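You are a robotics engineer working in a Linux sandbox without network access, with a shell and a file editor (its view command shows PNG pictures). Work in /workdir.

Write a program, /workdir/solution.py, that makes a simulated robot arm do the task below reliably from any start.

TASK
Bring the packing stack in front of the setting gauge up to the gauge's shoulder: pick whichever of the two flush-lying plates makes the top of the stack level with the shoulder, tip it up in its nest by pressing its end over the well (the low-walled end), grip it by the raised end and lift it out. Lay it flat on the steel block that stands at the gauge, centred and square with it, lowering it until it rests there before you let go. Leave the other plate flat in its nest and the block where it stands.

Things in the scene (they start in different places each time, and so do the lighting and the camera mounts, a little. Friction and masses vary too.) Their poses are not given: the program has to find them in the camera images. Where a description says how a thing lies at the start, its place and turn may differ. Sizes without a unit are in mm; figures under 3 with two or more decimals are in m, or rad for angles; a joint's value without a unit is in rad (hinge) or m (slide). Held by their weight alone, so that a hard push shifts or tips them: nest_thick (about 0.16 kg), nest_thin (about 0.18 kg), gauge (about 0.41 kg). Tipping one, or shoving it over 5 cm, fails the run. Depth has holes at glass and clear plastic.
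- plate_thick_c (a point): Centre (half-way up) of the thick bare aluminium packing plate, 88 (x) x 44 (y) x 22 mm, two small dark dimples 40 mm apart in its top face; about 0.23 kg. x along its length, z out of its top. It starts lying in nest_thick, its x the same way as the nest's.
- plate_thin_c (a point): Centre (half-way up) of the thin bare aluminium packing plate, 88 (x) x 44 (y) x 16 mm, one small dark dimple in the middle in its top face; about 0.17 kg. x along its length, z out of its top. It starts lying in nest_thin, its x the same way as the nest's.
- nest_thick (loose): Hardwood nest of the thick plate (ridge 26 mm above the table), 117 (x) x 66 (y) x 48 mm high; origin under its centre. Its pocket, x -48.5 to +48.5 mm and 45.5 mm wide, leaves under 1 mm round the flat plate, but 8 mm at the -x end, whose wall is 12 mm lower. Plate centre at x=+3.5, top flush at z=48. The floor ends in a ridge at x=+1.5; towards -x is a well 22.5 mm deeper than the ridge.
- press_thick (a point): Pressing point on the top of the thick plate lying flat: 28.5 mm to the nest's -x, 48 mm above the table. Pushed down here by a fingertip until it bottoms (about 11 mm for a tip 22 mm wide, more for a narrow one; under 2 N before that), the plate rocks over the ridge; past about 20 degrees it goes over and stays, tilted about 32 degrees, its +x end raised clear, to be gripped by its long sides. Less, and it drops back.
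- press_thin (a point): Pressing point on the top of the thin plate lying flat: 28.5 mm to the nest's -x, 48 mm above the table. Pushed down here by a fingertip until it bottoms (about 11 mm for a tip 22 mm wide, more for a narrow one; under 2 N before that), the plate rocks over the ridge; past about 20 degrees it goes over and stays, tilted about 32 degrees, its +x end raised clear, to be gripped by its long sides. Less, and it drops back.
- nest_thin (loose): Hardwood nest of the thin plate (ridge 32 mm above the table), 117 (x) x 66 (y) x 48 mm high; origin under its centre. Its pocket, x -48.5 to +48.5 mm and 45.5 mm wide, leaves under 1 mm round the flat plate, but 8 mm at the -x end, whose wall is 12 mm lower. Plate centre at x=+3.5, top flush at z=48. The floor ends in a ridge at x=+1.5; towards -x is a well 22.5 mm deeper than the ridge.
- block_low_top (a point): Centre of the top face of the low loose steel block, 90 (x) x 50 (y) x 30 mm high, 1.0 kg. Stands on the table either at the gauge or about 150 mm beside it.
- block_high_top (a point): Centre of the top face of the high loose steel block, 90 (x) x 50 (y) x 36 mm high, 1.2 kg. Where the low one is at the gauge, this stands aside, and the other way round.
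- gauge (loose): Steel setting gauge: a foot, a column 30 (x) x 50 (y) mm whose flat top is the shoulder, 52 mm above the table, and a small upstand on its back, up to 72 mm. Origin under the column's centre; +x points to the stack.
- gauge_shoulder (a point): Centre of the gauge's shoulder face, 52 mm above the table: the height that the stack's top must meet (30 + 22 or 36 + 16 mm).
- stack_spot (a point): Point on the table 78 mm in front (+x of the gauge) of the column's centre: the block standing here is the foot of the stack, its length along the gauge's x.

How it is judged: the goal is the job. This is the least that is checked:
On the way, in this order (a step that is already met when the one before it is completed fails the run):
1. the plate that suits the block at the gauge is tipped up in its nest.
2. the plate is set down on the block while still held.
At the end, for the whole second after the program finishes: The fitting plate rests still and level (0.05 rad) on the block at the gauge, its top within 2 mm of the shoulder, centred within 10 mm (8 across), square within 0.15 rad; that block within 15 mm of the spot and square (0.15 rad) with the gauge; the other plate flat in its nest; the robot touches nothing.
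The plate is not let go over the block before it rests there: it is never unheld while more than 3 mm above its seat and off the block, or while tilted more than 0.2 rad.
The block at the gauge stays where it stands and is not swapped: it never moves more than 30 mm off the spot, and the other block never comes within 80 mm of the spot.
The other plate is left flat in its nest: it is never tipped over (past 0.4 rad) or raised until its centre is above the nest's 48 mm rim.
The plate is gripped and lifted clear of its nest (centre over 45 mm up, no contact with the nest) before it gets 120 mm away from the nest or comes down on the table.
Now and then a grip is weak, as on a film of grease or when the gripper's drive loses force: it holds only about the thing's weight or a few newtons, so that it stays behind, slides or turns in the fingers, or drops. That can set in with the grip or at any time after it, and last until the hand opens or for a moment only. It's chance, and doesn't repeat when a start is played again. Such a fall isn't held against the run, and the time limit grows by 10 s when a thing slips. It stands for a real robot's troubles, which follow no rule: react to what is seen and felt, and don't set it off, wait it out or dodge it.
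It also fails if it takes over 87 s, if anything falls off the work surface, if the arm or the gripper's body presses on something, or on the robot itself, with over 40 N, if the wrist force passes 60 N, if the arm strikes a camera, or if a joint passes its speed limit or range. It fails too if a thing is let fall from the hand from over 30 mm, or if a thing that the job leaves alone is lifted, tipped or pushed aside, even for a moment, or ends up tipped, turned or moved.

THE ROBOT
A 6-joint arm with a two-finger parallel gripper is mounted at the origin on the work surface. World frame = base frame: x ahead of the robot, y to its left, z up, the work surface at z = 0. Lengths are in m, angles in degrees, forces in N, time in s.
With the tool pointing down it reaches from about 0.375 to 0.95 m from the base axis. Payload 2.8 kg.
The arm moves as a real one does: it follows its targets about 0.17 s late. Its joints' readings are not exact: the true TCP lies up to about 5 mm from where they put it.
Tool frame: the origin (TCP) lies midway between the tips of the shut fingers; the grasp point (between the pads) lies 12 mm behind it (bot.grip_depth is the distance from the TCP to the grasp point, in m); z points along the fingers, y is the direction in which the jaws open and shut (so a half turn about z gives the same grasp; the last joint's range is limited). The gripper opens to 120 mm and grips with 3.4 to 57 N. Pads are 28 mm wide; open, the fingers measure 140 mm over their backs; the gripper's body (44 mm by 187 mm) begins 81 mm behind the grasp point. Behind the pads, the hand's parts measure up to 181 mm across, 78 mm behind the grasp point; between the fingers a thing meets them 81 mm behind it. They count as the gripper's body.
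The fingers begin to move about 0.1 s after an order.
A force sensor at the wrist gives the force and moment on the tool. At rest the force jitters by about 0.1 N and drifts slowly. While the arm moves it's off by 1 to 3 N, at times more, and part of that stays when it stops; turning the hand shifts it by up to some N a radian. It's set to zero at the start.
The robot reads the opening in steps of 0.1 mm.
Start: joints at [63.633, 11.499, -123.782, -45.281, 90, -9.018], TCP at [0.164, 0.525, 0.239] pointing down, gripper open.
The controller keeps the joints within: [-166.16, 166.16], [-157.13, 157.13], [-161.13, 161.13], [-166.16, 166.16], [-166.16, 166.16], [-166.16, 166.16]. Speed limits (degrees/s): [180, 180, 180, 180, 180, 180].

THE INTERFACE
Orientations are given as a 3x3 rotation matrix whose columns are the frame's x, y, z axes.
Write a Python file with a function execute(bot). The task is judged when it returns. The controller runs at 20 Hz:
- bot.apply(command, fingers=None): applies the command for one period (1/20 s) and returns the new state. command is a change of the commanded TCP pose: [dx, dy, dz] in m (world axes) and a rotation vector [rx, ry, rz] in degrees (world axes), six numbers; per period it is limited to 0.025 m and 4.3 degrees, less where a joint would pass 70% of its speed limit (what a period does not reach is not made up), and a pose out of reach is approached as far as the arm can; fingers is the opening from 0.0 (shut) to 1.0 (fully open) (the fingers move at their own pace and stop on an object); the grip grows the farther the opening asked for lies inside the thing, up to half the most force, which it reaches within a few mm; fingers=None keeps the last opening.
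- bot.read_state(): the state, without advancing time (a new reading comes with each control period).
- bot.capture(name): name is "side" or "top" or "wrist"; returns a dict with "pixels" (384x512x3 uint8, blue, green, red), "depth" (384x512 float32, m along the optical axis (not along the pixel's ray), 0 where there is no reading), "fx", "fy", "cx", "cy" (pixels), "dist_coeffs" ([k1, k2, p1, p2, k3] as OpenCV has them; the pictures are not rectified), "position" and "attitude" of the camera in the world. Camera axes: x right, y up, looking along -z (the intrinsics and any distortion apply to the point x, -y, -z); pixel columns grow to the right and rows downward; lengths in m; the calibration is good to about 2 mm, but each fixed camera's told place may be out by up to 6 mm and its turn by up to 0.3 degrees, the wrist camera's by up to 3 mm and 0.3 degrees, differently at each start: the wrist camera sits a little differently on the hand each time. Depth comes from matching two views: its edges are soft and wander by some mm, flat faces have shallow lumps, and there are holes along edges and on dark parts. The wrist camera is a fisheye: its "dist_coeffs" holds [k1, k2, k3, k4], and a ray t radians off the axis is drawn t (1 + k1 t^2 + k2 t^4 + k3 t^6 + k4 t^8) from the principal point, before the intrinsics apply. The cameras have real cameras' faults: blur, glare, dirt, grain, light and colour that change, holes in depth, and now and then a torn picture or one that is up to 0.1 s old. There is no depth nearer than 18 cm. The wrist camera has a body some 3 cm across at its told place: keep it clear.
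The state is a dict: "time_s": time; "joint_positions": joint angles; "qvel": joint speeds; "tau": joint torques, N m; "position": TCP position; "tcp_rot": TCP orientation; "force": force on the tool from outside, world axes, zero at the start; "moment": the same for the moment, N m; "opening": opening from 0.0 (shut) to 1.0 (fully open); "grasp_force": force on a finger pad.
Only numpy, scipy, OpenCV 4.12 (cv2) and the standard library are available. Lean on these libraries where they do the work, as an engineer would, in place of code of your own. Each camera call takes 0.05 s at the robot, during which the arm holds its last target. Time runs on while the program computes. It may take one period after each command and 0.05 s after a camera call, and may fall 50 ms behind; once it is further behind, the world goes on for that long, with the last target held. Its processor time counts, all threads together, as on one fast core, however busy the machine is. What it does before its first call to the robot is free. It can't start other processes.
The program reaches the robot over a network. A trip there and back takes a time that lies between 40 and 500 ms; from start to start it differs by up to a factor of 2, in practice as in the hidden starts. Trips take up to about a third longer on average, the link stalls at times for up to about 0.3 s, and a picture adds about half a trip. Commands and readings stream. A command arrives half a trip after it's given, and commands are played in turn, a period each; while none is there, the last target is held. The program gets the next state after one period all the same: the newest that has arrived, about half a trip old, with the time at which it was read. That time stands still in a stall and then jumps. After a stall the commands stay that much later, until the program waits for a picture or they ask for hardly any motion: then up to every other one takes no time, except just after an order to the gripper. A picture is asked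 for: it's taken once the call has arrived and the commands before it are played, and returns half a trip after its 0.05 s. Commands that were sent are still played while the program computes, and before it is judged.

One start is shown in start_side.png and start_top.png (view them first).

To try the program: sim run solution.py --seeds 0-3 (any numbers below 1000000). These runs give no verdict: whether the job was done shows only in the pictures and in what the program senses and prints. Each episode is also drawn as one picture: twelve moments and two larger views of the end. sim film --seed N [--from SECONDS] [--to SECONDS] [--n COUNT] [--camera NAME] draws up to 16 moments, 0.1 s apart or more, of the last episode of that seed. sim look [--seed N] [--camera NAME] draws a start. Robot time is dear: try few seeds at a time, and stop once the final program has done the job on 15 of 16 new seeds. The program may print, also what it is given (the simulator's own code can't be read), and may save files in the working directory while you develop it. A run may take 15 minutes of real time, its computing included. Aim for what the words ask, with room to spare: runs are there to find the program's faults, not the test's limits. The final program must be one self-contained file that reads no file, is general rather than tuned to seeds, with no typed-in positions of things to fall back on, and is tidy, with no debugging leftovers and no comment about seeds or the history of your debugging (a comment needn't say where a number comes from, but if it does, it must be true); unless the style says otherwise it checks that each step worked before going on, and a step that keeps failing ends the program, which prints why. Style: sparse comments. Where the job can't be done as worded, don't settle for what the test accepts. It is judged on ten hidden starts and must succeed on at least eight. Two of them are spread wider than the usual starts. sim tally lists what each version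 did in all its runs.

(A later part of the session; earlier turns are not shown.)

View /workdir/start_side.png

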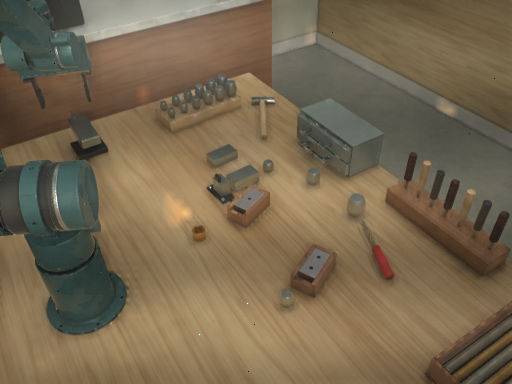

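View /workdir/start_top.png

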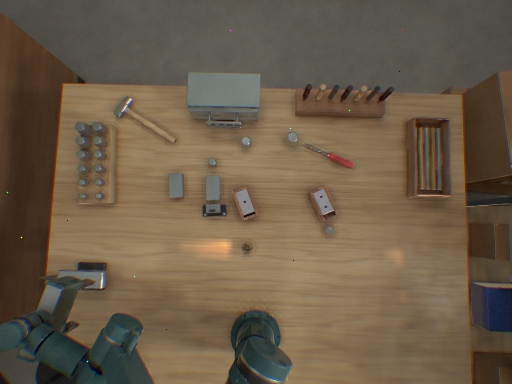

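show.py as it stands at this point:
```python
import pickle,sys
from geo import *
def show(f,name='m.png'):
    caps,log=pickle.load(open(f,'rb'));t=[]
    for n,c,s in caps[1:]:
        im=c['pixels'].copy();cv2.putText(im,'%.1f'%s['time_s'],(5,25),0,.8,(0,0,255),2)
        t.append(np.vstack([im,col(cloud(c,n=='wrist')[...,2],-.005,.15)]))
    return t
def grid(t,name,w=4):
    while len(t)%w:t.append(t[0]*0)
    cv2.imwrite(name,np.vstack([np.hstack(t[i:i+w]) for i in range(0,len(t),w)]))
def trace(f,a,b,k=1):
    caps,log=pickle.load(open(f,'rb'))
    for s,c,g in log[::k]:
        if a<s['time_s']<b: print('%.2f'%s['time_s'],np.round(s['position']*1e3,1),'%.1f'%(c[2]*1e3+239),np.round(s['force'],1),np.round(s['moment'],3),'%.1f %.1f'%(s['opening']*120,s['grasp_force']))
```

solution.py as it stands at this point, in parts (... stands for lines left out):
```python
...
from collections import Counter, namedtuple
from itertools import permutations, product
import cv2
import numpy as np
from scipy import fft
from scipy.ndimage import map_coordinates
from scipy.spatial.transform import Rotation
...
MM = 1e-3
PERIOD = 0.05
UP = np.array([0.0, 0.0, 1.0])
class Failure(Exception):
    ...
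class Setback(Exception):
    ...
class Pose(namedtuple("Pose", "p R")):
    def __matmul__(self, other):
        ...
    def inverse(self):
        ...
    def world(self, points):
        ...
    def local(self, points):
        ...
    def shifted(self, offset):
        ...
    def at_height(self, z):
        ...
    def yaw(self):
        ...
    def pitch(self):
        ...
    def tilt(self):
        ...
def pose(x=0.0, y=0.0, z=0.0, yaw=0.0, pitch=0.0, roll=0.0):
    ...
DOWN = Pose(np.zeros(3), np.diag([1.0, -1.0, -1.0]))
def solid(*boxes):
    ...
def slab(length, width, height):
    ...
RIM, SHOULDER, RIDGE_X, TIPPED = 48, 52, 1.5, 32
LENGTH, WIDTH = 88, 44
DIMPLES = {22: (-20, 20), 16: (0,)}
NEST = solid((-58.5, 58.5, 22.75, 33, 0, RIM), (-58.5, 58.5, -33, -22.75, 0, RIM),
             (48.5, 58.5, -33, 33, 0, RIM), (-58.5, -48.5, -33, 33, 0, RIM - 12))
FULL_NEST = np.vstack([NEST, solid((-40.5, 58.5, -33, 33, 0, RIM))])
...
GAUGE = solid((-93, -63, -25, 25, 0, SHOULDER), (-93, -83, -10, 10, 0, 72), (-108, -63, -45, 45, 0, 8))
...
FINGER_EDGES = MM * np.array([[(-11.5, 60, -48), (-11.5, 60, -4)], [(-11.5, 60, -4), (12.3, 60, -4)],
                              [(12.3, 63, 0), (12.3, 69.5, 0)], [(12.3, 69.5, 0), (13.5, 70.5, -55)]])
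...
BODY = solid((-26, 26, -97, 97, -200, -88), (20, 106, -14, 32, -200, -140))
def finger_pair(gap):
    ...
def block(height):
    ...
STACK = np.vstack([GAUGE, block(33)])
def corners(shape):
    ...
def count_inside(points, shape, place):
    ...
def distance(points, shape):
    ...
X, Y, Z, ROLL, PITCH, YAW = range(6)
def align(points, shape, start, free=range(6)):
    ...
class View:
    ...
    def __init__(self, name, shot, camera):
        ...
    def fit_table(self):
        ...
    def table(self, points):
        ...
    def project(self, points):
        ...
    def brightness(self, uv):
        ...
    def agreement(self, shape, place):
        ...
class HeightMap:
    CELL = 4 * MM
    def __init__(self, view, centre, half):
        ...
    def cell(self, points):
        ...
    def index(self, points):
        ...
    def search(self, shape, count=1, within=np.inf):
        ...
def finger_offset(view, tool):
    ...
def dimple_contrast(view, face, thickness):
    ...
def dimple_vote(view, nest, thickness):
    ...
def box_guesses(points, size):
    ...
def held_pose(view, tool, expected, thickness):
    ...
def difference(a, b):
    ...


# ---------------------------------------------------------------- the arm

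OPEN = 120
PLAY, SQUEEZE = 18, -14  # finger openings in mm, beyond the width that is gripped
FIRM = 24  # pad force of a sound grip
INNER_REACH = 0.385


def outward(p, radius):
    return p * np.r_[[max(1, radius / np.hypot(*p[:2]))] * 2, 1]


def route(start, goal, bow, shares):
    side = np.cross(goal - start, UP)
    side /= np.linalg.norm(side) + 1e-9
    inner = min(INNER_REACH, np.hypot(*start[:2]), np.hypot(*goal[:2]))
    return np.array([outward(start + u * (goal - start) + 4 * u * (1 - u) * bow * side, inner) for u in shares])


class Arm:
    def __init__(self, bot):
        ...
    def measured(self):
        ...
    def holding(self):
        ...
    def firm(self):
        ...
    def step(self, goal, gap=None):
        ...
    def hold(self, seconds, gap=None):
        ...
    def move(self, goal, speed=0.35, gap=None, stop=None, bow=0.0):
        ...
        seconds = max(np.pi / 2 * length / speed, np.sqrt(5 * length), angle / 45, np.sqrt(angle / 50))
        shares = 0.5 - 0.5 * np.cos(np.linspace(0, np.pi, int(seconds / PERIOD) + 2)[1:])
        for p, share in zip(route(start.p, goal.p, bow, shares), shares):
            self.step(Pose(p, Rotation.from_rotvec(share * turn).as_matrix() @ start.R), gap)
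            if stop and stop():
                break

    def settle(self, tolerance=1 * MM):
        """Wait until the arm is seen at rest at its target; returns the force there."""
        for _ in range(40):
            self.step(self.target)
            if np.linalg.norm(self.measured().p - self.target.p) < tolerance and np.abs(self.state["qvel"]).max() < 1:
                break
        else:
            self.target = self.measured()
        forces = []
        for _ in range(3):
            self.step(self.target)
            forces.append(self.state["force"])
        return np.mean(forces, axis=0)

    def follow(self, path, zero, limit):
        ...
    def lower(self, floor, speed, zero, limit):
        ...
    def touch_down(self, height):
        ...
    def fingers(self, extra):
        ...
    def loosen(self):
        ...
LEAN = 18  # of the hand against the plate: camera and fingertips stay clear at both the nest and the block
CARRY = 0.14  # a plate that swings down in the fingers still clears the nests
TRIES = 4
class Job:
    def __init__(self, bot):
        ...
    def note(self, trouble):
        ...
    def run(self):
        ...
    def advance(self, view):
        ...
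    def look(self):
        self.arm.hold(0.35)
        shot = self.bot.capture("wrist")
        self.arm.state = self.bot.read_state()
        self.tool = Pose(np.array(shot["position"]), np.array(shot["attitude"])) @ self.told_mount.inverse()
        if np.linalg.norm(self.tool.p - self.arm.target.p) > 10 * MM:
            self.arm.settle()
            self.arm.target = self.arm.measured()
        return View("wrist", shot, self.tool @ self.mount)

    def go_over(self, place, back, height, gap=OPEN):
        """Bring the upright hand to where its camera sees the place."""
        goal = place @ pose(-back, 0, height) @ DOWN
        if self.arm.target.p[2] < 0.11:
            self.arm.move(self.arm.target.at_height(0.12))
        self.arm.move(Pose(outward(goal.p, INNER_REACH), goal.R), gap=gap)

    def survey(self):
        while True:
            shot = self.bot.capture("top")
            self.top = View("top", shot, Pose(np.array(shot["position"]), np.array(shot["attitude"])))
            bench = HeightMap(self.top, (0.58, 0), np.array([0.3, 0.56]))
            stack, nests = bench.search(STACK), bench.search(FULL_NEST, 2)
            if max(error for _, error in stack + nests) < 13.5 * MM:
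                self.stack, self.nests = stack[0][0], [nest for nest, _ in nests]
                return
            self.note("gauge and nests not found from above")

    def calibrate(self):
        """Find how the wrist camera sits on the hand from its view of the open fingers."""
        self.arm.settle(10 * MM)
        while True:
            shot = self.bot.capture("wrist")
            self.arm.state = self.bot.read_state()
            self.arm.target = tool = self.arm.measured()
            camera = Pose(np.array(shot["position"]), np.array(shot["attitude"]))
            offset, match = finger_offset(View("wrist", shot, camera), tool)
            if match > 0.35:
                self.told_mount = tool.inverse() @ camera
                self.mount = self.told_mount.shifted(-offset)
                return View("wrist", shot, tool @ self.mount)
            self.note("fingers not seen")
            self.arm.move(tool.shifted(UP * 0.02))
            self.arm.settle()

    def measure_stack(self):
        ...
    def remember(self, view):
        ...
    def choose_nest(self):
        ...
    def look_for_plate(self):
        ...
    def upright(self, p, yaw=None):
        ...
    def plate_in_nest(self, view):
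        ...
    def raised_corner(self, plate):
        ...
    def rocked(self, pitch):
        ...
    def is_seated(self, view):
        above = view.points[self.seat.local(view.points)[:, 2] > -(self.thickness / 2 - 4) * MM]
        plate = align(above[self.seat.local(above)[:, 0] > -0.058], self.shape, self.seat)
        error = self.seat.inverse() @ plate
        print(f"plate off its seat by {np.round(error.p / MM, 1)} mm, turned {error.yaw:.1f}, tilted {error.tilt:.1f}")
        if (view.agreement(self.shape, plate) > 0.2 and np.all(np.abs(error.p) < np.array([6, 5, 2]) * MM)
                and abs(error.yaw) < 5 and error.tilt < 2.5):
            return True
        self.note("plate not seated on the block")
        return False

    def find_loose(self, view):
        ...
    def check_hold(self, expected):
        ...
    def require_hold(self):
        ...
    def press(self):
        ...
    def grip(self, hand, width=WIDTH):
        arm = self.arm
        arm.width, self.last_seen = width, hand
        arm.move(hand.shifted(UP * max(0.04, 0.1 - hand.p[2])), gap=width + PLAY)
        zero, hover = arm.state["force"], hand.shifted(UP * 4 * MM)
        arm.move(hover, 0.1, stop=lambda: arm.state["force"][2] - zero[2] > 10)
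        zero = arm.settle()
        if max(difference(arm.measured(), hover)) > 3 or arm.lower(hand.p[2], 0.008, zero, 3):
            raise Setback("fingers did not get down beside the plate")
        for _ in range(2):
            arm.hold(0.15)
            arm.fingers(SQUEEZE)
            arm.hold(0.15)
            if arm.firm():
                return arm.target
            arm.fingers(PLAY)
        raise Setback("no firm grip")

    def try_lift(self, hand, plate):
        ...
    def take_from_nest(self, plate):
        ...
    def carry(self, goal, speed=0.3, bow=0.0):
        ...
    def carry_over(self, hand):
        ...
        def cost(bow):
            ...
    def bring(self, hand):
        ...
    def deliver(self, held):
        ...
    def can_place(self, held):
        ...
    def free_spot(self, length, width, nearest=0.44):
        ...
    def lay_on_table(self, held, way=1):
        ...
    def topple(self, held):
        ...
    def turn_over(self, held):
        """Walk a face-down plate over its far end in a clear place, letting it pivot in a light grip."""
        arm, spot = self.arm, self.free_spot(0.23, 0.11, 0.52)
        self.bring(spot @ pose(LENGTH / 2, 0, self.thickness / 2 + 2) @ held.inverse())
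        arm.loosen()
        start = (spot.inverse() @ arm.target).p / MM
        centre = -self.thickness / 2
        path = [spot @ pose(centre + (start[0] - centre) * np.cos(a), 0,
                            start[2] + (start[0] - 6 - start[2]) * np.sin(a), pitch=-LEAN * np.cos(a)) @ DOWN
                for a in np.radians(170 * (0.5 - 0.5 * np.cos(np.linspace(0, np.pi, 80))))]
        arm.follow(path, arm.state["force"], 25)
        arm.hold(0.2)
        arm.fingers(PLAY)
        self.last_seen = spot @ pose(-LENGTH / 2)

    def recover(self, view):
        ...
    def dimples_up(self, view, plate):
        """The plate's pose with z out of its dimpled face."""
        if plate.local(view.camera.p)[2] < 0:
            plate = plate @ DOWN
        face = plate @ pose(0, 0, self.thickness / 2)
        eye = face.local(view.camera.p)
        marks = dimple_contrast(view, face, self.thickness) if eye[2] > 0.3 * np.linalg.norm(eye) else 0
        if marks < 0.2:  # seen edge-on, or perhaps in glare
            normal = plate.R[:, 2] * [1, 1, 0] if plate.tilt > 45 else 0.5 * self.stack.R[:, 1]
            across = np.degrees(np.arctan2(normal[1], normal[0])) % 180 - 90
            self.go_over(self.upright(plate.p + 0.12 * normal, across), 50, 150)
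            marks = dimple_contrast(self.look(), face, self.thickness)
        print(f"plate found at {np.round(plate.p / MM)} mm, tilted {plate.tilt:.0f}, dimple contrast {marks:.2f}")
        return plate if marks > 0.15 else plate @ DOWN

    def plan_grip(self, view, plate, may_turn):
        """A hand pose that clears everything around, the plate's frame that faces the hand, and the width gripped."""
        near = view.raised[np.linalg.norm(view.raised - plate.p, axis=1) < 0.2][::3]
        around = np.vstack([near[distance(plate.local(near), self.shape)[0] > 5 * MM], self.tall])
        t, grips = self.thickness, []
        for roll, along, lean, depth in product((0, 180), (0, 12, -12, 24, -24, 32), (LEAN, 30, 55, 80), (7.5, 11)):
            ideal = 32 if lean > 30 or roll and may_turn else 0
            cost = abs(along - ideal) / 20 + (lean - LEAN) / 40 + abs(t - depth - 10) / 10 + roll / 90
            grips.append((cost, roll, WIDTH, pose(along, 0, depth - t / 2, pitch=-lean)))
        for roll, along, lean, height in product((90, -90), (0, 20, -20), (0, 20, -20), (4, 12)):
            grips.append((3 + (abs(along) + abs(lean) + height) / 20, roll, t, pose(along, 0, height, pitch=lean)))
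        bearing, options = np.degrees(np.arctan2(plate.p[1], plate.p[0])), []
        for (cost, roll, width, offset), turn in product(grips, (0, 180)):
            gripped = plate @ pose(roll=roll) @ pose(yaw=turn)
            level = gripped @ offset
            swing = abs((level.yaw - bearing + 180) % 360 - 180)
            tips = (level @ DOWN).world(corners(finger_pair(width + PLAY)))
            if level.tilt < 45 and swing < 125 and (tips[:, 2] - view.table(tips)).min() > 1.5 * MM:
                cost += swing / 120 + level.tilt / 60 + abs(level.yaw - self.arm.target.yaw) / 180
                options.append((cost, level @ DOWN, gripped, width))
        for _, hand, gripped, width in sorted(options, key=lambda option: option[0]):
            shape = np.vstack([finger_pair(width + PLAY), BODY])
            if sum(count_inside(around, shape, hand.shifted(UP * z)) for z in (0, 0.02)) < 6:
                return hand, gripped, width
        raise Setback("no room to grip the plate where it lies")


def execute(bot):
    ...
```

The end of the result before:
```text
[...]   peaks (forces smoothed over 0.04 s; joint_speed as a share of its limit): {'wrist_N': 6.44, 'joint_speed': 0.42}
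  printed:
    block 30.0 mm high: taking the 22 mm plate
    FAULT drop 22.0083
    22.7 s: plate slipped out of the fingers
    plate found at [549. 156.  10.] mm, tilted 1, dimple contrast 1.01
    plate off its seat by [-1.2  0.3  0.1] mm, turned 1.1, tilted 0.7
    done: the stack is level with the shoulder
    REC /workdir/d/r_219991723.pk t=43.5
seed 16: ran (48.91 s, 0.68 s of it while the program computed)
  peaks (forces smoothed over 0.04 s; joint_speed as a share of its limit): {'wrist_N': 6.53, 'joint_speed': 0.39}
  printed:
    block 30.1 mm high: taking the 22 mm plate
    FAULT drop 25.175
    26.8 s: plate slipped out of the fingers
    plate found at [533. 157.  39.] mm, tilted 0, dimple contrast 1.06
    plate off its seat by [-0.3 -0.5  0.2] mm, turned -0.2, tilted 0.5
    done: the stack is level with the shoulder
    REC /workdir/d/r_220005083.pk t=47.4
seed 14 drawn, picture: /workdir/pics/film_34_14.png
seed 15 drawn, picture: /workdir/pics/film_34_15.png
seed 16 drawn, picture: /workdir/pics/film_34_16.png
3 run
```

```bash
cd /workdir; python3 -c "
from show import *
trace('d/r_220030022.pk',42.5,46,1)"
```

```text
42.52 [477.2  86.6  94.6] 57.3 [-0.1  0.1  0.5] [-0.006 -0.25   0.007] 62.0 0.0
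42.54 [476.7  86.4  93.4] 52.4 [-0.1  0.4  0.6] [ 0.001 -0.242 -0.006] 62.0 0.0
42.59 [475.5  86.2  90.5] 47.6 [-0.3  0.3  0.1] [-0.001 -0.214  0.014] 62.0 0.0
42.64 [476.1  86.   87.9] 43.0 [-1.4 -0.2 -0.1] [-0.008 -0.225  0.004] 62.0 0.0
42.73 [478.2  85.7  83.7] 38.5 [-0.4 -0.4  0.4] [ 0.007 -0.237  0.006] 62.0 0.0
42.77 [478.6  85.6  80.2] 34.2 [-0.8 -0.8 -0.9] [-0.011 -0.216  0.005] 62.0 0.0
42.83 [479.6  85.5  76.9] 30.3 [ 0.7 -0.8  0.1] [ 0.002 -0.226  0.005] 62.0 0.0
42.88 [480.6  85.5  73.2] 26.7 [ 1.4 -1.4  0.2] [ 0.003 -0.246  0.008] 62.0 0.0
42.92 [480.7  85.4  68.9] 23.4 [ 0.7 -0.1  0.4] [-0.001 -0.278 -0.007] 62.0 0.0
42.98 [479.9  85.4  63.9] 20.6 [ 0.  -0.4  0.5] [ 0.002 -0.221  0.003] 62.0 0.0
43.02 [479.   85.4  58.8] 18.3 [-0.9 -0.3  0.5] [ 0.003 -0.242  0.008] 62.0 0.0
43.08 [478.6  85.5  53.8] 16.4 [-0.2  0.2 -0.2] [ 0.018 -0.214 -0.01 ] 62.0 0.0
43.11 [478.4  85.4  50.6] 15.1 [-0.2  0.2 -0. ] [ 0.002 -0.243 -0.008] 62.0 0.0
43.16 [478.3  85.4  45.8] 14.3 [-0.7  0.6 -0.4] [ 0.007 -0.249 -0.004] 62.0 0.0
43.21 [478.1  85.5  41.1] 14.0 [-0.3 -1.   0.2] [-0.004 -0.241 -0.013] 62.0 0.0
43.27 [477.9  85.5  35.1] 14.0 [ 0.1 -0.4 -0.8] [-0.013 -0.245 -0.01 ] 62.0 0.0
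43.33 [477.7  85.5  30.8] 14.0 [-0.8 -0.2 -0.5] [ 0.014 -0.223  0.003] 62.0 0.0
43.38 [477.6  85.5  26.9] 14.0 [-0.1  0.1 -0.9] [ 0.    -0.234  0.019] 62.0 0.0
43.40 [477.4  85.5  25. ] 14.0 [ 0.3  0.1 -0.8] [-0.002 -0.23  -0.005] 62.0 0.0
43.45 [477.2  85.5  21.5] 14.0 [0.2 0.  0.2] [-0.006 -0.244  0.003] 62.0 0.0
43.50 [476.9  85.5  18.4] 14.0 [ 0.3  0.5 -0.2] [ 0.001 -0.249  0.01 ] 62.0 0.0
43.51 [476.8  85.5  17.9] 14.0 [0.4 0.4 0.1] [-0.01  -0.231 -0.008] 62.0 0.0
43.55 [476.6  85.5  15.7] 14.0 [0.6 0.4 0.2] [ 0.003 -0.226 -0.012] 62.0 0.0
43.60 [476.4  85.5  13.5] 14.0 [ 0.6 -0.   0.3] [ 0.005 -0.245  0.002] 62.0 0.0
43.73 [476.   85.5  10.3] 14.0 [-0.1  0.  -0.5] [-0.004 -0.247 -0.002] 62.0 0.0
43.77 [476.1  85.5   9.8] 14.0 [ 0.   0.3 -0.1] [-0.006 -0.24  -0.002] 62.0 0.0
43.78 [476.1  85.5   9.8] 14.0 [0. 0. 0.] [-0.011 -0.236 -0.013] 62.0 0.0
43.83 [476.2  85.5   9.6] 14.0 [ 0.2 -0.  -0. ] [-0.009 -0.243 -0.009] 62.0 0.0
43.88 [476.2  85.5   9.5] 14.0 [0.1 0.1 0.1] [-0.007 -0.232 -0.004] 62.0 0.0
43.98 [476.2  85.5   9.4] 14.0 [ 0.1  0.  -0. ] [ 0.    -0.229  0.003] 62.0 0.0
44.02 [476.2  85.5   9.3] 14.0 [ 0.  -0.   0.1] [ 0.005 -0.232 -0.009] 62.0 0.0
44.07 [476.2  85.5   9.3] 14.0 [ 0.1 -0.   0.1] [-0.007 -0.247  0.011] 62.0 0.0
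44.12 [476.2  85.5   9.3] 14.0 [0.1 0.1 0.1] [ 0.008 -0.237  0.004] 62.0 0.0
44.17 [476.2  85.5   9.2] 14.0 [0.  0.  0.1] [ 0.011 -0.24   0.019] 62.0 0.0
44.20 [476.2  85.5   9.2] 14.0 [ 0.2 -0.   0. ] [-0.004 -0.229 -0.015] 62.0 0.0
44.23 [476.2  85.5   9.2] 14.0 [0.  0.1 0.1] [-0.01  -0.24   0.004] 62.0 0.0
44.28 [476.1  85.5   9.2] 14.0 [-0.   0.   0.2] [-0.002 -0.238  0.005] 62.0 0.0
44.33 [476.1  85.5   9.2] 14.0 [0.1 0.  0.1] [ 0.006 -0.248 -0.009] 62.0 0.0
44.36 [476.1  85.5   9.2] 14.0 [0.1 0.2 0.1] [ 0.002 -0.247  0.002] 62.0 0.0
44.41 [476.4  85.5   9.2] 14.0 [-0.  -0.  -0.3] [-0.009 -0.22  -0.013] 62.0 0.0
44.46 [476.9  85.5   9.4] 14.0 [0.4 0.3 0.3] [ 0.006 -0.241 -0.001] 62.0 0.0
44.56 [477.2  85.5   9.5] 14.0 [ 0.1  0.  -0.1] [ 0.007 -0.234 -0.004] 62.0 0.0
44.61 [477.2  85.5   9.5] 14.0 [ 0.1  0.2 -0. ] [-0.011 -0.252  0.004] 62.0 0.0
44.64 [477.2  85.5   9.5] 14.0 [ 0.1  0.1 -0. ] [-0.004 -0.237  0.006] 62.0 0.0
44.68 [477.2  85.5   9.5] 14.0 [ 0.1  0.  -0.1] [-0.014 -0.233 -0.006] 62.0 0.0
44.68 [477.2  85.5   9.5] 14.0 [ 0.1  0.  -0.1] [-0.014 -0.233 -0.006] 62.0 0.0
44.68 [477.2  85.5   9.5] 14.0 [ 0.1  0.  -0.1] [-0.014 -0.233 -0.006] 62.0 0.0
44.87 [477.2  85.5   9.5] 14.0 [-0.   0.1 -0. ] [-0.009 -0.233 -0.011] 62.0 0.0
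44.92 [477.2  85.5   9.5] 14.0 [0.  0.1 0.1] [-0.018 -0.241 -0.01 ] 62.0 0.0
44.97 [477.2  85.5   9.5] 14.0 [ 0.   0.2 -0. ] [-0.021 -0.245 -0.015] 62.0 0.0
45.02 [477.2  85.5   9.5] 14.0 [0.  0.2 0.1] [-0.008 -0.232 -0.019] 62.0 0.0
45.05 [477.2  85.5   9.5] 14.0 [0.1 0.1 0.1] [-0.002 -0.238 -0.012] 62.0 0.0
45.10 [477.2  85.5   9.5] 14.0 [0.1 0.2 0.1] [-0.004 -0.236  0.002] 62.0 0.0
45.15 [477.2  85.5   9.5] 14.0 [ 0.2  0.1 -0. ] [-0.015 -0.233  0.004] 62.0 0.0
45.23 [477.2  85.5   9.5] 14.0 [-0.   0.1  0. ] [-0.022 -0.243 -0.022] 62.0 0.0
45.27 [477.4  85.5   9.5] 14.0 [-0.2  0.2  0.2] [-0.009 -0.222 -0.01 ] 62.0 0.0
45.31 [477.7  85.5   9.6] 14.0 [ 0.2 -0.   0.2] [-0.027 -0.252 -0.003] 62.0 0.0
45.33 [477.9  85.5   9.7] 14.0 [0.3 0.1 0.3] [-0.018 -0.246  0.019] 62.0 0.0
45.38 [477.9  85.5   9.7] 15.2 [0.1 0.3 0.4] [-0.008 -0.246 -0.005] 62.0 0.0
45.43 [477.8  85.5   9.7] 18.8 [-0.1  0.1  0.1] [-0.018 -0.221  0.003] 62.0 0.0
45.52 [477.9  85.5   9.7] 24.6 [0.1 0.1 0.2] [-0.001 -0.223 -0.009] 62.0 0.0
45.58 [477.8  85.5   9.7] 32.3 [-0.   0.1  0.2] [ 0.008 -0.224  0.01 ] 62.0 0.0
45.63 [477.9  85.5   9.7] 41.6 [-0.1 -0.1  0.1] [-0.007 -0.248 -0.009] 62.0 0.0
45.68 [477.9  85.5   9.7] 52.2 [0.2 0.  0. ] [-0.007 -0.237 -0.008] 62.0 0.0
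45.73 [477.8  85.5   9.7] 63.5 [0.  0.1 0.2] [-0.013 -0.245 -0.001] 62.0 0.0
45.77 [477.9  85.5   9.7] 75.0 [0.1 0.1 0.3] [-0.013 -0.245  0.015] 62.0 0.0
45.83 [477.9  85.5   9.7] 86.3 [0.2 0.1 0.3] [ 0.001 -0.228 -0.01 ] 62.0 0.0
45.88 [477.8  85.5   9.7] 96.9 [0.1 0.1 0.2] [-0.012 -0.247  0.007] 62.0 0.0
45.92 [477.8  85.5   9.7] 106.2 [0.1 0.1 0.3] [-0.009 -0.252  0.001] 62.0 0.0
45.98 [477.5  85.4  10.5] 114.0 [ 0.   0.3 -0.7] [-0.004 -0.276  0.007] 62.0 0.0
```

```bash
cd /workdir; python3 - <<'E'
exec(open('ed.py').read())
rep('''        if np.linalg.norm(self.tool.p - self.arm.target.p) > 10 * MM:
            self.arm.settle()
            self.arm.target = self.arm.measured()
''','''        if max(difference(self.tool, self.arm.target)) > 2.5:
            self.arm.settle()
''')
rep('''"""Wait until the arm is seen at rest at its target; returns the force there."""''','''"""Wait for the arm at its target, or adopt the pose where it stays instead; returns the force there."""''')
rep('''            if np.linalg.norm(self.measured().p - self.target.p) < tolerance and np.abs(self.state["qvel"]).max() < 1:''','''            if max(difference(self.measured(), self.target)) < tolerance and np.abs(self.state["qvel"]).max() < 1:''')
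rep("tolerance=1 * MM","tolerance=1.0");rep("settle(10 * MM)","settle(10)")
rep("np.linspace(0, np.pi, 80)","np.linspace(0, np.pi, 100)")
rep("< 13.5 * MM","< 15 * MM")
rep('''        goal = place @ pose(-back, 0, height) @ DOWN
''','''        goal = place @ pose(yaw=180 * (swing(place) > MAX_SWING)) @ pose(-back, 0, height) @ DOWN
''')
rep("def go_over(self, place, back, height, gap=OPEN):","def go_over(self, place, back, height):")
rep("goal.R), gap=gap)","goal.R), gap=OPEN)")
rep('''INNER_REACH = 0.385

''','''INNER_REACH = 0.385
MAX_SWING = 125


def swing(frame):
    """Angle between a frame's x and the direction away from the base, which the last joint has to make up."""
    return abs((frame.yaw - np.degrees(np.arctan2(frame.p[1], frame.p[0])) + 180) % 360 - 180)

''')
rep("        bearing, options = np.degrees(np.arctan2(plate.p[1], plate.p[0])), []\n","        options = []\n")
rep("            swing = abs((level.yaw - bearing + 180) % 360 - 180)\n","")
rep("swing < 125","swing(level) < MAX_SWING");rep("swing / 120","swing(level) / 120")
rep('''        arm.move(hover, 0.1, stop=lambda: arm.state["force"][2] - zero[2] > 10)
        zero = arm.settle()
''','''        arm.move(hover, 0.1, stop=lambda: arm.state["force"][2] - zero[2] > 10)
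        zero = arm.settle()
''')
rep('''        print(f"plate found at {np.round(plate.p / MM)} mm, tilted {plate.tilt:.0f}, dimple contrast {marks:.2f}")
        return plate if marks > 0.15 else plate @ DOWN
''','''        plate = plate if marks > 0.15 else plate @ DOWN
        print(f"plate found at {np.round(plate.p / MM)} mm, its dimpled face {plate.tilt:.0f} degrees from up")
        return plate
''')
rep('''        print(f"plate off its seat by {np.round(error.p / MM, 1)} mm, turned {error.yaw:.1f}, tilted {error.tilt:.1f}")
        if (view.agreement(self.shape, plate) > 0.2 and np.all(np.abs(error.p) < np.array([6, 5, 2]) * MM)
                and abs(error.yaw) < 5 and error.tilt < 2.5):
            return True
''','''        if (view.agreement(self.shape, plate) > 0.2 and np.all(np.abs(error.p) < np.array([6, 5, 2]) * MM)
                and abs(error.yaw) < 5 and error.tilt < 2.5):
            print(f"plate seated: off by {np.round(error.p / MM, 1)} mm, turned {error.yaw:.1f} degrees")
            return True
''')
save()
E
awk 'length>120{print FILENAME":"FNR}' solution.py; sed -n '1,/^# -* the job/p' solution.py; sim run solution.py --seeds 100-107
```

```text
"""Tip the fitting packing plate out of its nest and lay it on the block at the setting gauge."""
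from collections import Counter, namedtuple
from itertools import permutations, product

import cv2
import numpy as np
from scipy import fft
from scipy.ndimage import map_coordinates
from scipy.spatial.transform import Rotation

cv2.setNumThreads(1)

MM = 1e-3
PERIOD = 0.05
UP = np.array([0.0, 0.0, 1.0])


class Failure(Exception):
    """Ends the program."""


class Setback(Exception):
    """The step is tried again after a fresh look at the plate."""


# ---------------------------------------------------------------- geometry

class Pose(namedtuple("Pose", "p R")):
    def __matmul__(self, other):
        return Pose(self.p + self.R @ other.p, self.R @ other.R)

    def inverse(self):
        return Pose(-self.R.T @ self.p, self.R.T)

    def world(self, points):
        return points @ self.R.T + self.p

    def local(self, points):
        return (points - self.p) @ self.R

    def shifted(self, offset):
        return Pose(self.p + offset, self.R)

    def at_height(self, z):
        return Pose(np.r_[self.p[:2], z], self.R)

    @property
    def yaw(self):
        return np.degrees(np.arctan2(self.R[1, 0], self.R[0, 0]))

    @property
    def pitch(self):
        """Degrees by which the +x end is raised."""
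        return np.degrees(np.arctan2(self.R[2, 0], self.R[2, 2]))

    @property
    def tilt(self):
        return np.degrees(np.arccos(np.clip(self.R[2, 2], -1, 1)))


def pose(x=0.0, y=0.0, z=0.0, yaw=0.0, pitch=0.0, roll=0.0):
    """Pose from mm and degrees."""
    return Pose(np.array([x, y, z]) * MM, Rotation.from_euler("ZYX", [yaw, -pitch, roll], degrees=True).as_matrix())


DOWN = Pose(np.zeros(3), np.diag([1.0, -1.0, -1.0]))


def solid(*boxes):
    """Union of boxes, each (x0, x1, y0, y1, z0, z1) in mm."""
    return np.array(boxes, float).reshape(-1, 3, 2) * MM


def slab(length, width, height):
    return solid((-length / 2, length / 2, -width / 2, width / 2, -height / 2, height / 2))


RIM, SHOULDER, RIDGE_X, TIPPED = 48, 52, 1.5, 32
LENGTH, WIDTH = 88, 44
DIMPLES = {22: (-20, 20), 16: (0,)}
NEST = solid((-58.5, 58.5, 22.75, 33, 0, RIM), (-58.5, 58.5, -33, -22.75, 0, RIM),
             (48.5, 58.5, -33, 33, 0, RIM), (-58.5, -48.5, -33, 33, 0, RIM - 12))
FULL_NEST = np.vstack([NEST, solid((-40.5, 58.5, -33, 33, 0, RIM))])
# The gauge in the frame of the stack spot.
GAUGE = solid((-93, -63, -25, 25, 0, SHOULDER), (-93, -83, -10, 10, 0, 72), (-108, -63, -45, 45, 0, 8))
# Outline of an open finger as the wrist camera sees it, in the tool frame.
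FINGER_EDGES = MM * np.array([[(-11.5, 60, -48), (-11.5, 60, -4)], [(-11.5, 60, -4), (12.3, 60, -4)],
                              [(12.3, 63, 0), (12.3, 69.5, 0)], [(12.3, 69.5, 0), (13.5, 70.5, -55)]])
# The gripper's body and the camera, in the tool frame.
BODY = solid((-26, 26, -97, 97, -200, -88), (20, 106, -14, 32, -200, -140))


def finger_pair(gap):
    return solid((-14, 14, gap / 2 - 3, gap / 2 + 11, -93, 0), (-14, 14, -gap / 2 - 11, 3 - gap / 2, -93, 0))


def block(height):
    return solid((-45, 45, -25, 25, 0, height))


STACK = np.vstack([GAUGE, block(33)])


def corners(shape):
    return np.array([corner for box in shape for corner in product(*box)])


def count_inside(points, shape, place):
    q = place.local(points[np.linalg.norm(points - place.p, axis=1) < 0.24])[:, None]
    return int(np.sum(np.all((q > shape[..., 0]) & (q < shape[..., 1]), axis=2)))


def distance(points, shape):
    """Signed distance of points from a solid, and the outward direction."""
    offset = points[:, None] - shape.mean(2)
    excess = np.abs(offset) - np.diff(shape)[..., 0] / 2
    each = np.linalg.norm(np.maximum(excess, 0), axis=2) + np.minimum(excess.max(2), 0)
    pick = np.arange(len(points)), each.argmin(1)
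    dist, excess = each[pick], excess[pick]
    normal = np.where(dist[:, None] > 0, np.maximum(excess, 0), np.eye(3)[excess.argmax(1)])
    return dist, normal * np.sign(offset[pick]) / (np.linalg.norm(normal, axis=1)[:, None] + 1e-12)


X, Y, Z, ROLL, PITCH, YAW = range(6)


def align(points, shape, start, free=range(6)):
    """Robust fit of a solid's surface to points, moving it only along the free axes."""
    fit, free = start, list(free)
    q = start.local(points)
    points = points[np.all((q > shape[..., 0].min(0) - 0.02) & (q < shape[..., 1].max(0) + 0.02), axis=1)]
    points = points[::max(1, len(points) // 1500)]
    for gate in np.repeat((12, 8, 6, 4, 4, 3, 3, 3), 2) * MM:
        q = fit.local(points)
        dist, normal = distance(q, shape)
        weight = np.maximum(1 - (dist / gate) ** 2, 0) ** 2
        J = np.c_[normal, np.cross(q, normal) / 0.04][:, free]
        step = np.zeros(6)
        step[free] = np.linalg.solve((J.T * weight) @ J + 2 * np.eye(len(free)), J.T @ (weight * dist))
        fit = fit @ Pose(step[:3], Rotation.from_rotvec(step[3:] / 0.04).as_matrix())
    return fit


# ---------------------------------------------------------------- vision

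class View:
    """One picture with its depth as points in the world."""
    rays = {}

    def __init__(self, name, shot, camera):
        self.fisheye = name == "wrist"
        self.K = np.array([[shot["fx"], 0, shot["cx"]], [0, shot["fy"], shot["cy"]], [0, 0, 1]])
        self.D = np.asarray(shot["dist_coeffs"], float)
        self.camera = camera
        self.grey = np.log(cv2.GaussianBlur(shot["pixels"].astype(np.float32).mean(2), (0, 0), 0.8) + 8)
        self.depth = depth = shot["depth"]
        if name not in self.rays:
            pixels = np.indices(depth.shape)[::-1].reshape(2, -1).T.astype(float)[:, None]
            flat = (cv2.fisheye if self.fisheye else cv2).undistortPoints(pixels, self.K, self.D)[:, 0]
            self.rays[name] = np.c_[flat[:, 0], -flat[:, 1], -np.ones(len(flat))]
        valid = depth.ravel() > 0
        self.points = camera.world(self.rays[name][valid] * depth.reshape(-1, 1)[valid])
        self.plane = self.fit_table()
        self.heights = self.points[:, 2] - self.table(self.points)
        self.raised = self.points[self.heights > 5 * MM]

    def fit_table(self):
        some = self.points[::23]
        some = some[np.abs(some[:, 2]) < 0.02]
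        if len(some) < 200:
            return np.zeros(3)
        A = np.c_[some[:, :2], np.ones(len(some))]
        plane = np.array([0, 0, np.median(some[:, 2])])
        for gate in (8, 5, 3, 3):
            near = np.abs(A @ plane - some[:, 2]) < gate * MM * (1 if self.fisheye else 2)
            plane = np.linalg.lstsq(A[near], some[near, 2], rcond=None)[0]
        return plane

    def table(self, points):
        return points[..., :2] @ self.plane[:2] + self.plane[2]

    def project(self, points):
        q = self.camera.local(points.reshape(-1, 3)) * [1, -1, -1]
        if self.fisheye:
            uv = cv2.fisheye.distortPoints((q[:, :2] / q[:, 2:])[:, None], self.K, self.D)
        else:
            uv = cv2.projectPoints(q, np.zeros(3), np.zeros(3), self.K, self.D)[0]
        return uv.reshape(points.shape[:-1] + (2,))

    def brightness(self, uv):
        return map_coordinates(self.grey, [uv[..., 1], uv[..., 0]], order=1, mode="nearest")

    def agreement(self, shape, place):
        """Share of the solid's near faces that the depth confirms, less twice the share it sees through."""
        eye, samples, weights = place.local(self.camera.p), [], []
        for box, axis, side in product(shape, range(3), (0, 1)):
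            spans = [np.arange(low + 3 * MM, high - 2.9 * MM, 2 * MM) for low, high in box]
            spans[axis] = [box[axis, side]]
            face = np.array(np.meshgrid(*spans)).reshape(3, -1).T
            facing = (eye - face)[:, axis] * (2 * side - 1) / np.linalg.norm(eye - face, axis=1)
            keep = (facing > 0.2) & (distance(face, shape)[0] > -0.1 * MM)
            samples.append(face[keep])
            weights.append(facing[keep])
        samples = place.world(np.vstack(samples))
        u, v = np.round(self.project(samples)).astype(int).T
        depth = np.pad(self.depth, 1)[np.clip(v + 1, 0, self.depth.shape[0] + 1),
                                      np.clip(u + 1, 0, self.depth.shape[1] + 1)]
        beyond = depth + self.camera.local(samples)[:, 2]
        votes = (np.abs(beyond) < 3.5 * MM) - 2.0 * (beyond > 6 * MM)
        return np.average(votes, weights=np.concatenate(weights))


class HeightMap:
    CELL = 4 * MM

    def __init__(self, view, centre, half):
        self.view, self.half = view, half
        self.corner = np.asarray(centre[:2]) - half
        size = np.round(2 * np.broadcast_to(half, 2) / self.CELL).astype(int) + 1
        cells = self.cell(view.points)
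        inside = np.all((cells >= 0) & (cells < size), axis=1)
        index = np.ravel_multi_index(cells[inside].T, size)
        number = np.bincount(index, minlength=size.prod())
        total = np.bincount(index, view.heights[inside], size.prod())
        self.known = (number > 0).astype(np.float32).reshape(size)
        self.z = (total / np.maximum(number, 1)).astype(np.float32).reshape(size)

    def cell(self, points):
        return np.round((points[..., :2] - self.corner) / self.CELL).astype(int)

    def index(self, points):
        return tuple(np.clip(self.cell(points), 0, np.array(self.z.shape) - 1).T)

    def search(self, shape, count=1, within=np.inf):
        """Best placings of an upright solid within a distance of the map's centre, as (pose, rms height error)."""
        margin = 12 * MM
        reach = int((np.hypot(*np.abs(shape[:, :2]).max((0, 2))) + margin) / self.CELL)
        grid = np.mgrid[-reach:reach + 1, -reach:reach + 1].transpose(1, 2, 0) * self.CELL
        z = np.clip(self.z, -0.02, 0.09)
        size = [fft.next_fast_len(n + 2 * reach, real=True) for n in z.shape]
        window = np.s_[reach:reach + z.shape[0], reach:reach + z.shape[1]]
        known, height, square = fft.rfft2(np.array([self.known, z, z * z]), size)
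        yaws, costs = np.arange(-180, 180, 10), []
        for yaw in yaws:
            xy = -grid @ pose(yaw=yaw).R[:2, :2]
            gap = (np.abs(xy[:, :, None] - shape[:, :2].mean(2)) - np.diff(shape[:, :2])[..., 0] / 2).max(3)
            top = (np.clip(0.5 - gap / self.CELL, 0, 1) * shape[:, 2, 1]).max(2)
            # Depth is unreliable along edges.
            weight = (gap.min(2) < margin) * np.where(np.abs(gap.min(2)) < self.CELL, 0.3, 1)
            w, wt, wtt = fft.rfft2(np.array([weight, weight * top, weight * top * top], np.float32), size)
            seen = fft.irfft2(known * w, size)[window]
            error = fft.irfft2(square * w - 2 * height * wt + known * wtt, size)[window]
            costs.append(np.where(seen > 0.35 * weight.sum(), np.abs(error) / np.maximum(seen, 1), 1))
        off_centre = np.hypot(*np.meshgrid(*[np.arange(n) - n // 2 for n in z.shape], indexing="ij")) * self.CELL
        costs, found = np.where(off_centre < within, costs, 1), []
        for _ in range(count):
            k, i, j = np.unravel_index(costs.argmin(), costs.shape)
            p = np.r_[self.corner + self.CELL * np.array([i, j]), 0]
            found.append((Pose(p + UP * self.view.table(p), pose(yaw=yaws[k]).R), np.sqrt(costs[k, i, j])))
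            costs[:, max(i - 14, 0):i + 15, max(j - 14, 0):j + 15] = 1
        return found


def finger_offset(view, tool):
    """How far the open fingers appear from where they are, in the tool frame, and the match (0 to 1)."""
    along = np.linspace(0.15, 0.85, 12)[:, None, None]
    points = (FINGER_EDGES[:, 0] + along * np.diff(FINGER_EDGES, axis=1)[:, 0]).reshape(-1, 3)
    tangents = np.tile(np.diff(FINGER_EDGES, axis=1)[:, 0], (len(along), 1))
    points, tangents = np.vstack([points, points * [1, -1, 1]]), np.vstack([tangents, tangents * [-1, 1, -1]])
    d = view.project(tool.world(points + 0.01 * tangents)) - view.project(tool.world(points))
    normal = np.c_[-d[:, 1], d[:, 0]] / np.linalg.norm(d, axis=1)[:, None]
    best = np.zeros(3)
    for step, n in ((1 * MM, 6), (0.25 * MM, 3)):
        tries = best + step * np.mgrid[-n:n + 1, -n:n + 1, -n:n + 1].reshape(3, -1).T
        uv = view.project(tool.world(points + tries[:, None]))
        score = np.tanh((view.brightness(uv - normal) - view.brightness(uv + normal)) / 0.5).mean(1)
        best = tries[score.argmax()]
    return best, score.max()


def dimple_contrast(view, face, thickness):
    """Darkness of the faintest dimple that such a plate would have on its top face (a pose)."""
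    turn = np.linspace(0, 2 * np.pi, 8, endpoint=False)
    ring = np.c_[np.cos(turn), np.sin(turn), 0 * turn] * MM
    shifts = np.mgrid[-5:6, -5:6, :1].reshape(3, -1).T * MM
    spots = shifts[:, None, None] + np.array([[[x * MM, 0, 0]] for x in DIMPLES[thickness]])
    around = np.percentile(view.brightness(view.project(face.world(spots + 9 * ring))), 25, axis=2)
    middle = view.brightness(view.project(face.world(spots + 1.5 * ring))).mean(2)
    return (around - middle).min(1).max()


def dimple_vote(view, nest, thickness):
    """Positive if the plate lying in the nest bears the marks of this thickness."""
    face = nest @ pose(3.5, 0, RIM)
    return sum((1 if t == thickness else -1) * dimple_contrast(view, face, t) for t in DIMPLES)


def box_guesses(points, size):
    """Poses of a box one of whose faces is the main plane of the points; the camera is above."""
    some = points[::max(1, len(points) // 500)]
    a, b, c = some[np.random.default_rng(0).integers(len(some), size=(3, 120))]
    normals = np.cross(b - a, c - a)
    normals /= np.linalg.norm(normals, axis=1)[:, None] + 1e-12
    on_plane = (np.abs(some @ normals.T - np.sum(a * normals, axis=1)) < 1.5 * MM) & normals.any(1)
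    face = some[on_plane[:, on_plane.sum(0).argmax()]]
    if len(face) < 20:
        return
    axes = np.linalg.svd(face - face.mean(0), full_matrices=False)[2]
    centre, _, angle = cv2.minAreaRect(((face - face.mean(0)) @ axes[:2].T / MM).astype(np.float32))
    centre = face.mean(0) + np.array(centre) * MM @ axes[:2]
    axes = pose(yaw=angle).R.T @ axes
    for order, side in product(permutations(range(3)), (1, -1)):
        if side * axes[2, 2] > -0.5:
            R = axes[list(order)].T
            guess = Pose(centre - side * axes[2] * size[order.index(2)] / 2, R * [1, np.sign(np.linalg.det(R)), 1])
            hidden = size[0] - np.ptp(face @ R[:, 0]) if order[0] != 2 else 0
            for shift in (-hidden / 2, hidden / 2) if hidden > 10 * MM else (0,):
                yield guess.shifted(shift * R[:, 0])


def held_pose(view, tool, expected, thickness):
    """Pose in the hand of a gripped plate that is near its expected pose there, or None."""
    plate = tool @ expected
    q = plate.local(view.points) - [0, 0, thickness / 2 * MM]
    q = q[np.all(np.abs(q - [-10 * MM, 0, 0]) < np.array([42, 18, 24]) * MM, axis=1)]
    if len(q) < 80:
        return None
    slopes = np.tan(np.radians(np.arange(-16, 20, 2)))
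    counts = np.array([np.histogram(q[:, 2] - k * q[:, 0], 40, (-0.04, 0.04))[0] for k in slopes])
    i, j = np.unravel_index(counts.argmax(), counts.shape)
    line = slopes[i], (2 * j - 39) * MM
    for _ in range(4):
        on = np.abs(np.polyval(line, q[:, 0]) - q[:, 2]) < 2 * MM
        if on.sum() < max(80, 0.5 * len(q)) or q[on, 0].std() < 2.5 * MM:
            return None
        line = np.polyfit(q[on, 0], q[on, 2], 1)
    plate = plate @ pose(0, 0, line[1] / MM + thickness / 2, pitch=np.degrees(np.arctan(line[0])))
    plate = plate @ pose(0, 0, -thickness / 2)

    if tool.p[2] < 0.11:
        return tool.inverse() @ plate

    # The gripped end is too near for depth: against a far background it shows as the edge of the gap.
    slides = np.arange(-20, 20.1, 0.5)
    ends = np.array([[(LENGTH / 2 + s, 0, z) for z in (-thickness / 2, thickness / 2)] for s in slides]) * MM
    uv = view.project(plate.world(ends))
    rows, column = uv[..., 1].min(1), int(uv[..., 0].mean())
    known = (view.depth[:, column - 20:column + 20] > 0).mean(1)
    edge = sum(np.sign(-d) * np.interp(rows + d, np.arange(len(known)), known) for d in np.arange(-4.5, 5)) / 5
    if edge.max() > 0.3:
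        plate = plate @ pose(slides[edge.argmax()])
    return tool.inverse() @ plate


def difference(a, b):
    """Distance in mm and angle in degrees between two poses."""
    return np.linalg.norm(a.p - b.p) / MM, np.degrees(Rotation.from_matrix(a.R.T @ b.R).magnitude())


# ---------------------------------------------------------------- the arm

OPEN = 120
PLAY, SQUEEZE = 18, -14  # finger openings in mm, beyond the width that is gripped
FIRM = 24  # pad force of a sound grip
INNER_REACH = 0.385
MAX_SWING = 125


def swing(frame):
    """Angle between a frame's x and the direction away from the base, which the last joint has to make up."""
    return abs((frame.yaw - np.degrees(np.arctan2(frame.p[1], frame.p[0])) + 180) % 360 - 180)


def outward(p, radius):
    return p * np.r_[[max(1, radius / np.hypot(*p[:2]))] * 2, 1]


def route(start, goal, bow, shares):
    side = np.cross(goal - start, UP)
    side /= np.linalg.norm(side) + 1e-9
    inner = min(INNER_REACH, np.hypot(*start[:2]), np.hypot(*goal[:2]))
    return np.array([outward(start + u * (goal - start) + 4 * u * (1 - u) * bow * side, inner) for u in shares])


class Arm:
    def __init__(self, bot):
        self.bot = bot
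        self.state = bot.read_state()
        self.target = self.measured()
        self.width = WIDTH

    def measured(self):
        return Pose(np.array(self.state["position"]), np.array(self.state["tcp_rot"]))

    def holding(self):
        return abs(OPEN * self.state["opening"] - self.width) < 2.5

    def firm(self):
        return self.holding() and self.state["grasp_force"] > FIRM

    def step(self, goal, gap=None):
        turn = Rotation.from_matrix(goal.R @ self.target.R.T).as_rotvec(degrees=True)
        self.state = self.bot.apply(np.r_[goal.p - self.target.p, turn], None if gap is None else gap / OPEN)
        self.target = goal

    def hold(self, seconds, gap=None):
        for _ in range(round(seconds / PERIOD)):
            self.step(self.target, gap)

    def move(self, goal, speed=0.35, gap=None, stop=None, bow=0.0):
        """Smooth move, straight or bowed sideways; ends early if stop() says so."""
        start = self.target
        turn = Rotation.from_matrix(goal.R @ start.R.T).as_rotvec()
        length = np.hypot(np.linalg.norm(goal.p - start.p), 2.3 * bow)
        angle = np.degrees(np.linalg.norm(turn))
        seconds = max(np.pi / 2 * length / speed, np.sqrt(5 * length), angle / 45, np.sqrt(angle / 50))
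        shares = 0.5 - 0.5 * np.cos(np.linspace(0, np.pi, int(seconds / PERIOD) + 2)[1:])
        for p, share in zip(route(start.p, goal.p, bow, shares), shares):
            self.step(Pose(p, Rotation.from_rotvec(share * turn).as_matrix() @ start.R), gap)
            if stop and stop():
                break

    def settle(self, tolerance=1.0):
        """Wait for the arm at its target, or adopt the pose where it stays instead; returns the force there."""
        for _ in range(40):
            self.step(self.target)
            if max(difference(self.measured(), self.target)) < tolerance and np.abs(self.state["qvel"]).max() < 1:
                break
        else:
            self.target = self.measured()
        forces = []
        for _ in range(3):
            self.step(self.target)
            forces.append(self.state["force"])
        return np.mean(forces, axis=0)

    def follow(self, path, zero, limit):
        """Play poses until the hand is pushed up; then take back what was sent beyond that point."""
        for goal in path:
            last = self.state["time_s"]
            self.step(goal)
            for _ in range(10):  # do not run on blind while the link stalls
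                if self.state["time_s"] == last:
                    self.step(goal)
            if self.state["force"][2] - zero[2] > limit:
                self.step(self.target.shifted(UP * max(0, self.measured().p[2] + 0.3 * MM - self.target.p[2])))
                return True
        return False

    def lower(self, floor, speed, zero, limit):
        drops = np.arange(0, self.target.p[2] - floor, speed * PERIOD) + speed * PERIOD
        return self.follow([self.target.shifted(-UP * drop) for drop in drops], zero, limit)

    def touch_down(self, height):
        """Lower what is held, from a few mm above where it should come to rest, until it is felt to."""
        zero = self.settle()
        return self.lower(height + 2.5 * MM, 0.008, zero, 8) or self.lower(height - 4 * MM, 0.0018, zero, 1.5)

    def fingers(self, extra):
        """Set the opening and wait until the fingers are seen there or pressing on something."""
        gap = self.width + extra
        closing = gap < OPEN * self.state["opening"]
        for _ in range(40):
            self.step(self.target, gap)
            if abs(OPEN * self.state["opening"] - gap) < 2 or closing and self.state["grasp_force"] > FIRM:
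                break

    def loosen(self):
        """Ease the grip to just under 4 N; it grows by about 43 N per mm."""
        gap = self.width - 0.2
        self.hold(0.2)
        self.hold(0.9, gap)
        self.hold(0.2, gap + np.clip((self.state["grasp_force"] - 3.6) / 43, 0, 0.1))


# ---------------------------------------------------------------- the job
seed 100: ran (39.02 s, 0.55 s of it while the program computed)
  peaks (forces smoothed over 0.04 s; joint_speed as a share of its limit): {'wrist_N': 12.68, 'joint_speed': 0.36}
  printed:
    block 35.9 mm high: taking the 16 mm plate
    plate seated: off by [-1.2 -0.2  0.2] mm, turned -0.8 degrees
    done: the stack is level with the shoulder
seed 101: ran (34.96 s, 0.48 s of it while the program computed)
  peaks (forces smoothed over 0.04 s; joint_speed as a share of its limit): {'wrist_N': 16.95, 'joint_speed': 0.38}
  printed:
    block 30.1 mm high: taking the 22 mm plate
    plate seated: off by [1.2 0.  0.1] mm, turned -0.2 degrees
    done: the stack is level with the shoulder
seed 102: ran (32.93 s, 0.51 s of it while the program computed)
  peaks (forces smoothed over 0.04 s; joint_speed as a share of its limit): {'wrist_N': 9.54, 'joint_speed': 0.43}
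  printed:
    block 30.1 mm high: taking the 22 mm plate
    plate seated: off by [1.9 0.1 0.3] mm, turned 0.5 degrees
    done: the stack is level with the shoulder
seed 103: ran (34.99 s, 0.58 s of it while the program computed)
  peaks (forces smoothed over 0.04 s; joint_speed as a share of its limit): {'wrist_N': 3.87, 'joint_speed': 0.4}
  printed:
    block 36.0 mm high: taking the 16 mm plate
    plate seated: off by [-1.6 -0.3  0.2] mm, turned -1.3 degrees
    done: the stack is level with the shoulder
seed 104: ran (34.24 s, 0.63 s of it while the program computed)
  peaks (forces smoothed over 0.04 s; joint_speed as a share of its limit): {'wrist_N': 3.8, 'joint_speed': 0.39}
  printed:
    block 30.0 mm high: taking the 22 mm plate
    plate seated: off by [ 1.7  0.2 -0. ] mm, turned -0.7 degrees
    done: the stack is level with the shoulder
seed 105: ran (30.67 s, 0.62 s of it while the program computed)
  peaks (forces smoothed over 0.04 s; joint_speed as a share of its limit): {'wrist_N': 15.8, 'joint_speed': 0.62}
  printed:
    block 35.9 mm high: taking the 16 mm plate
    plate seated: off by [-1.4  0.4  0.2] mm, turned 0.2 degrees
    done: the stack is level with the shoulder
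seed 106: ran (34.17 s, 0.55 s of it while the program computed)
  peaks (forces smoothed over 0.04 s; joint_speed as a share of its limit): {'wrist_N': 12.12, 'joint_speed': 0.39}
  printed:
    block 30.2 mm high: taking the 22 mm plate
    plate seated: off by [-1.6  0.5  0.2] mm, turned -0.7 degrees
    done: the stack is level with the shoulder
seed 107: ran (35.77 s, 0.79 s of it while the program computed)
  peaks (forces smoothed over 0.04 s; joint_speed as a share of its limit): {'wrist_N': 16.86, 'joint_speed': 0.41}
  printed:
    block 29.9 mm high: taking the 22 mm plate
    plate seated: off by [ 4.  -0.  -0.2] mm, turned 0.4 degrees
    done: the stack is level with the shoulder
seed 100 drawn, picture: /workdir/pics/film_42_100.png
seed 101 drawn, picture: /workdir/pics/film_42_101.png
seed 102 drawn, picture: /workdir/pics/film_42_102.png
seed 103 drawn, picture: /workdir/pics/film_42_103.png
seed 104 drawn, picture: /workdir/pics/film_42_104.png
seed 105 drawn, picture: /workdir/pics/film_42_105.png
seed 106 drawn, picture: /workdir/pics/film_42_106.png
seed 107 drawn, picture: /workdir/pics/film_42_107.png
8 run
```

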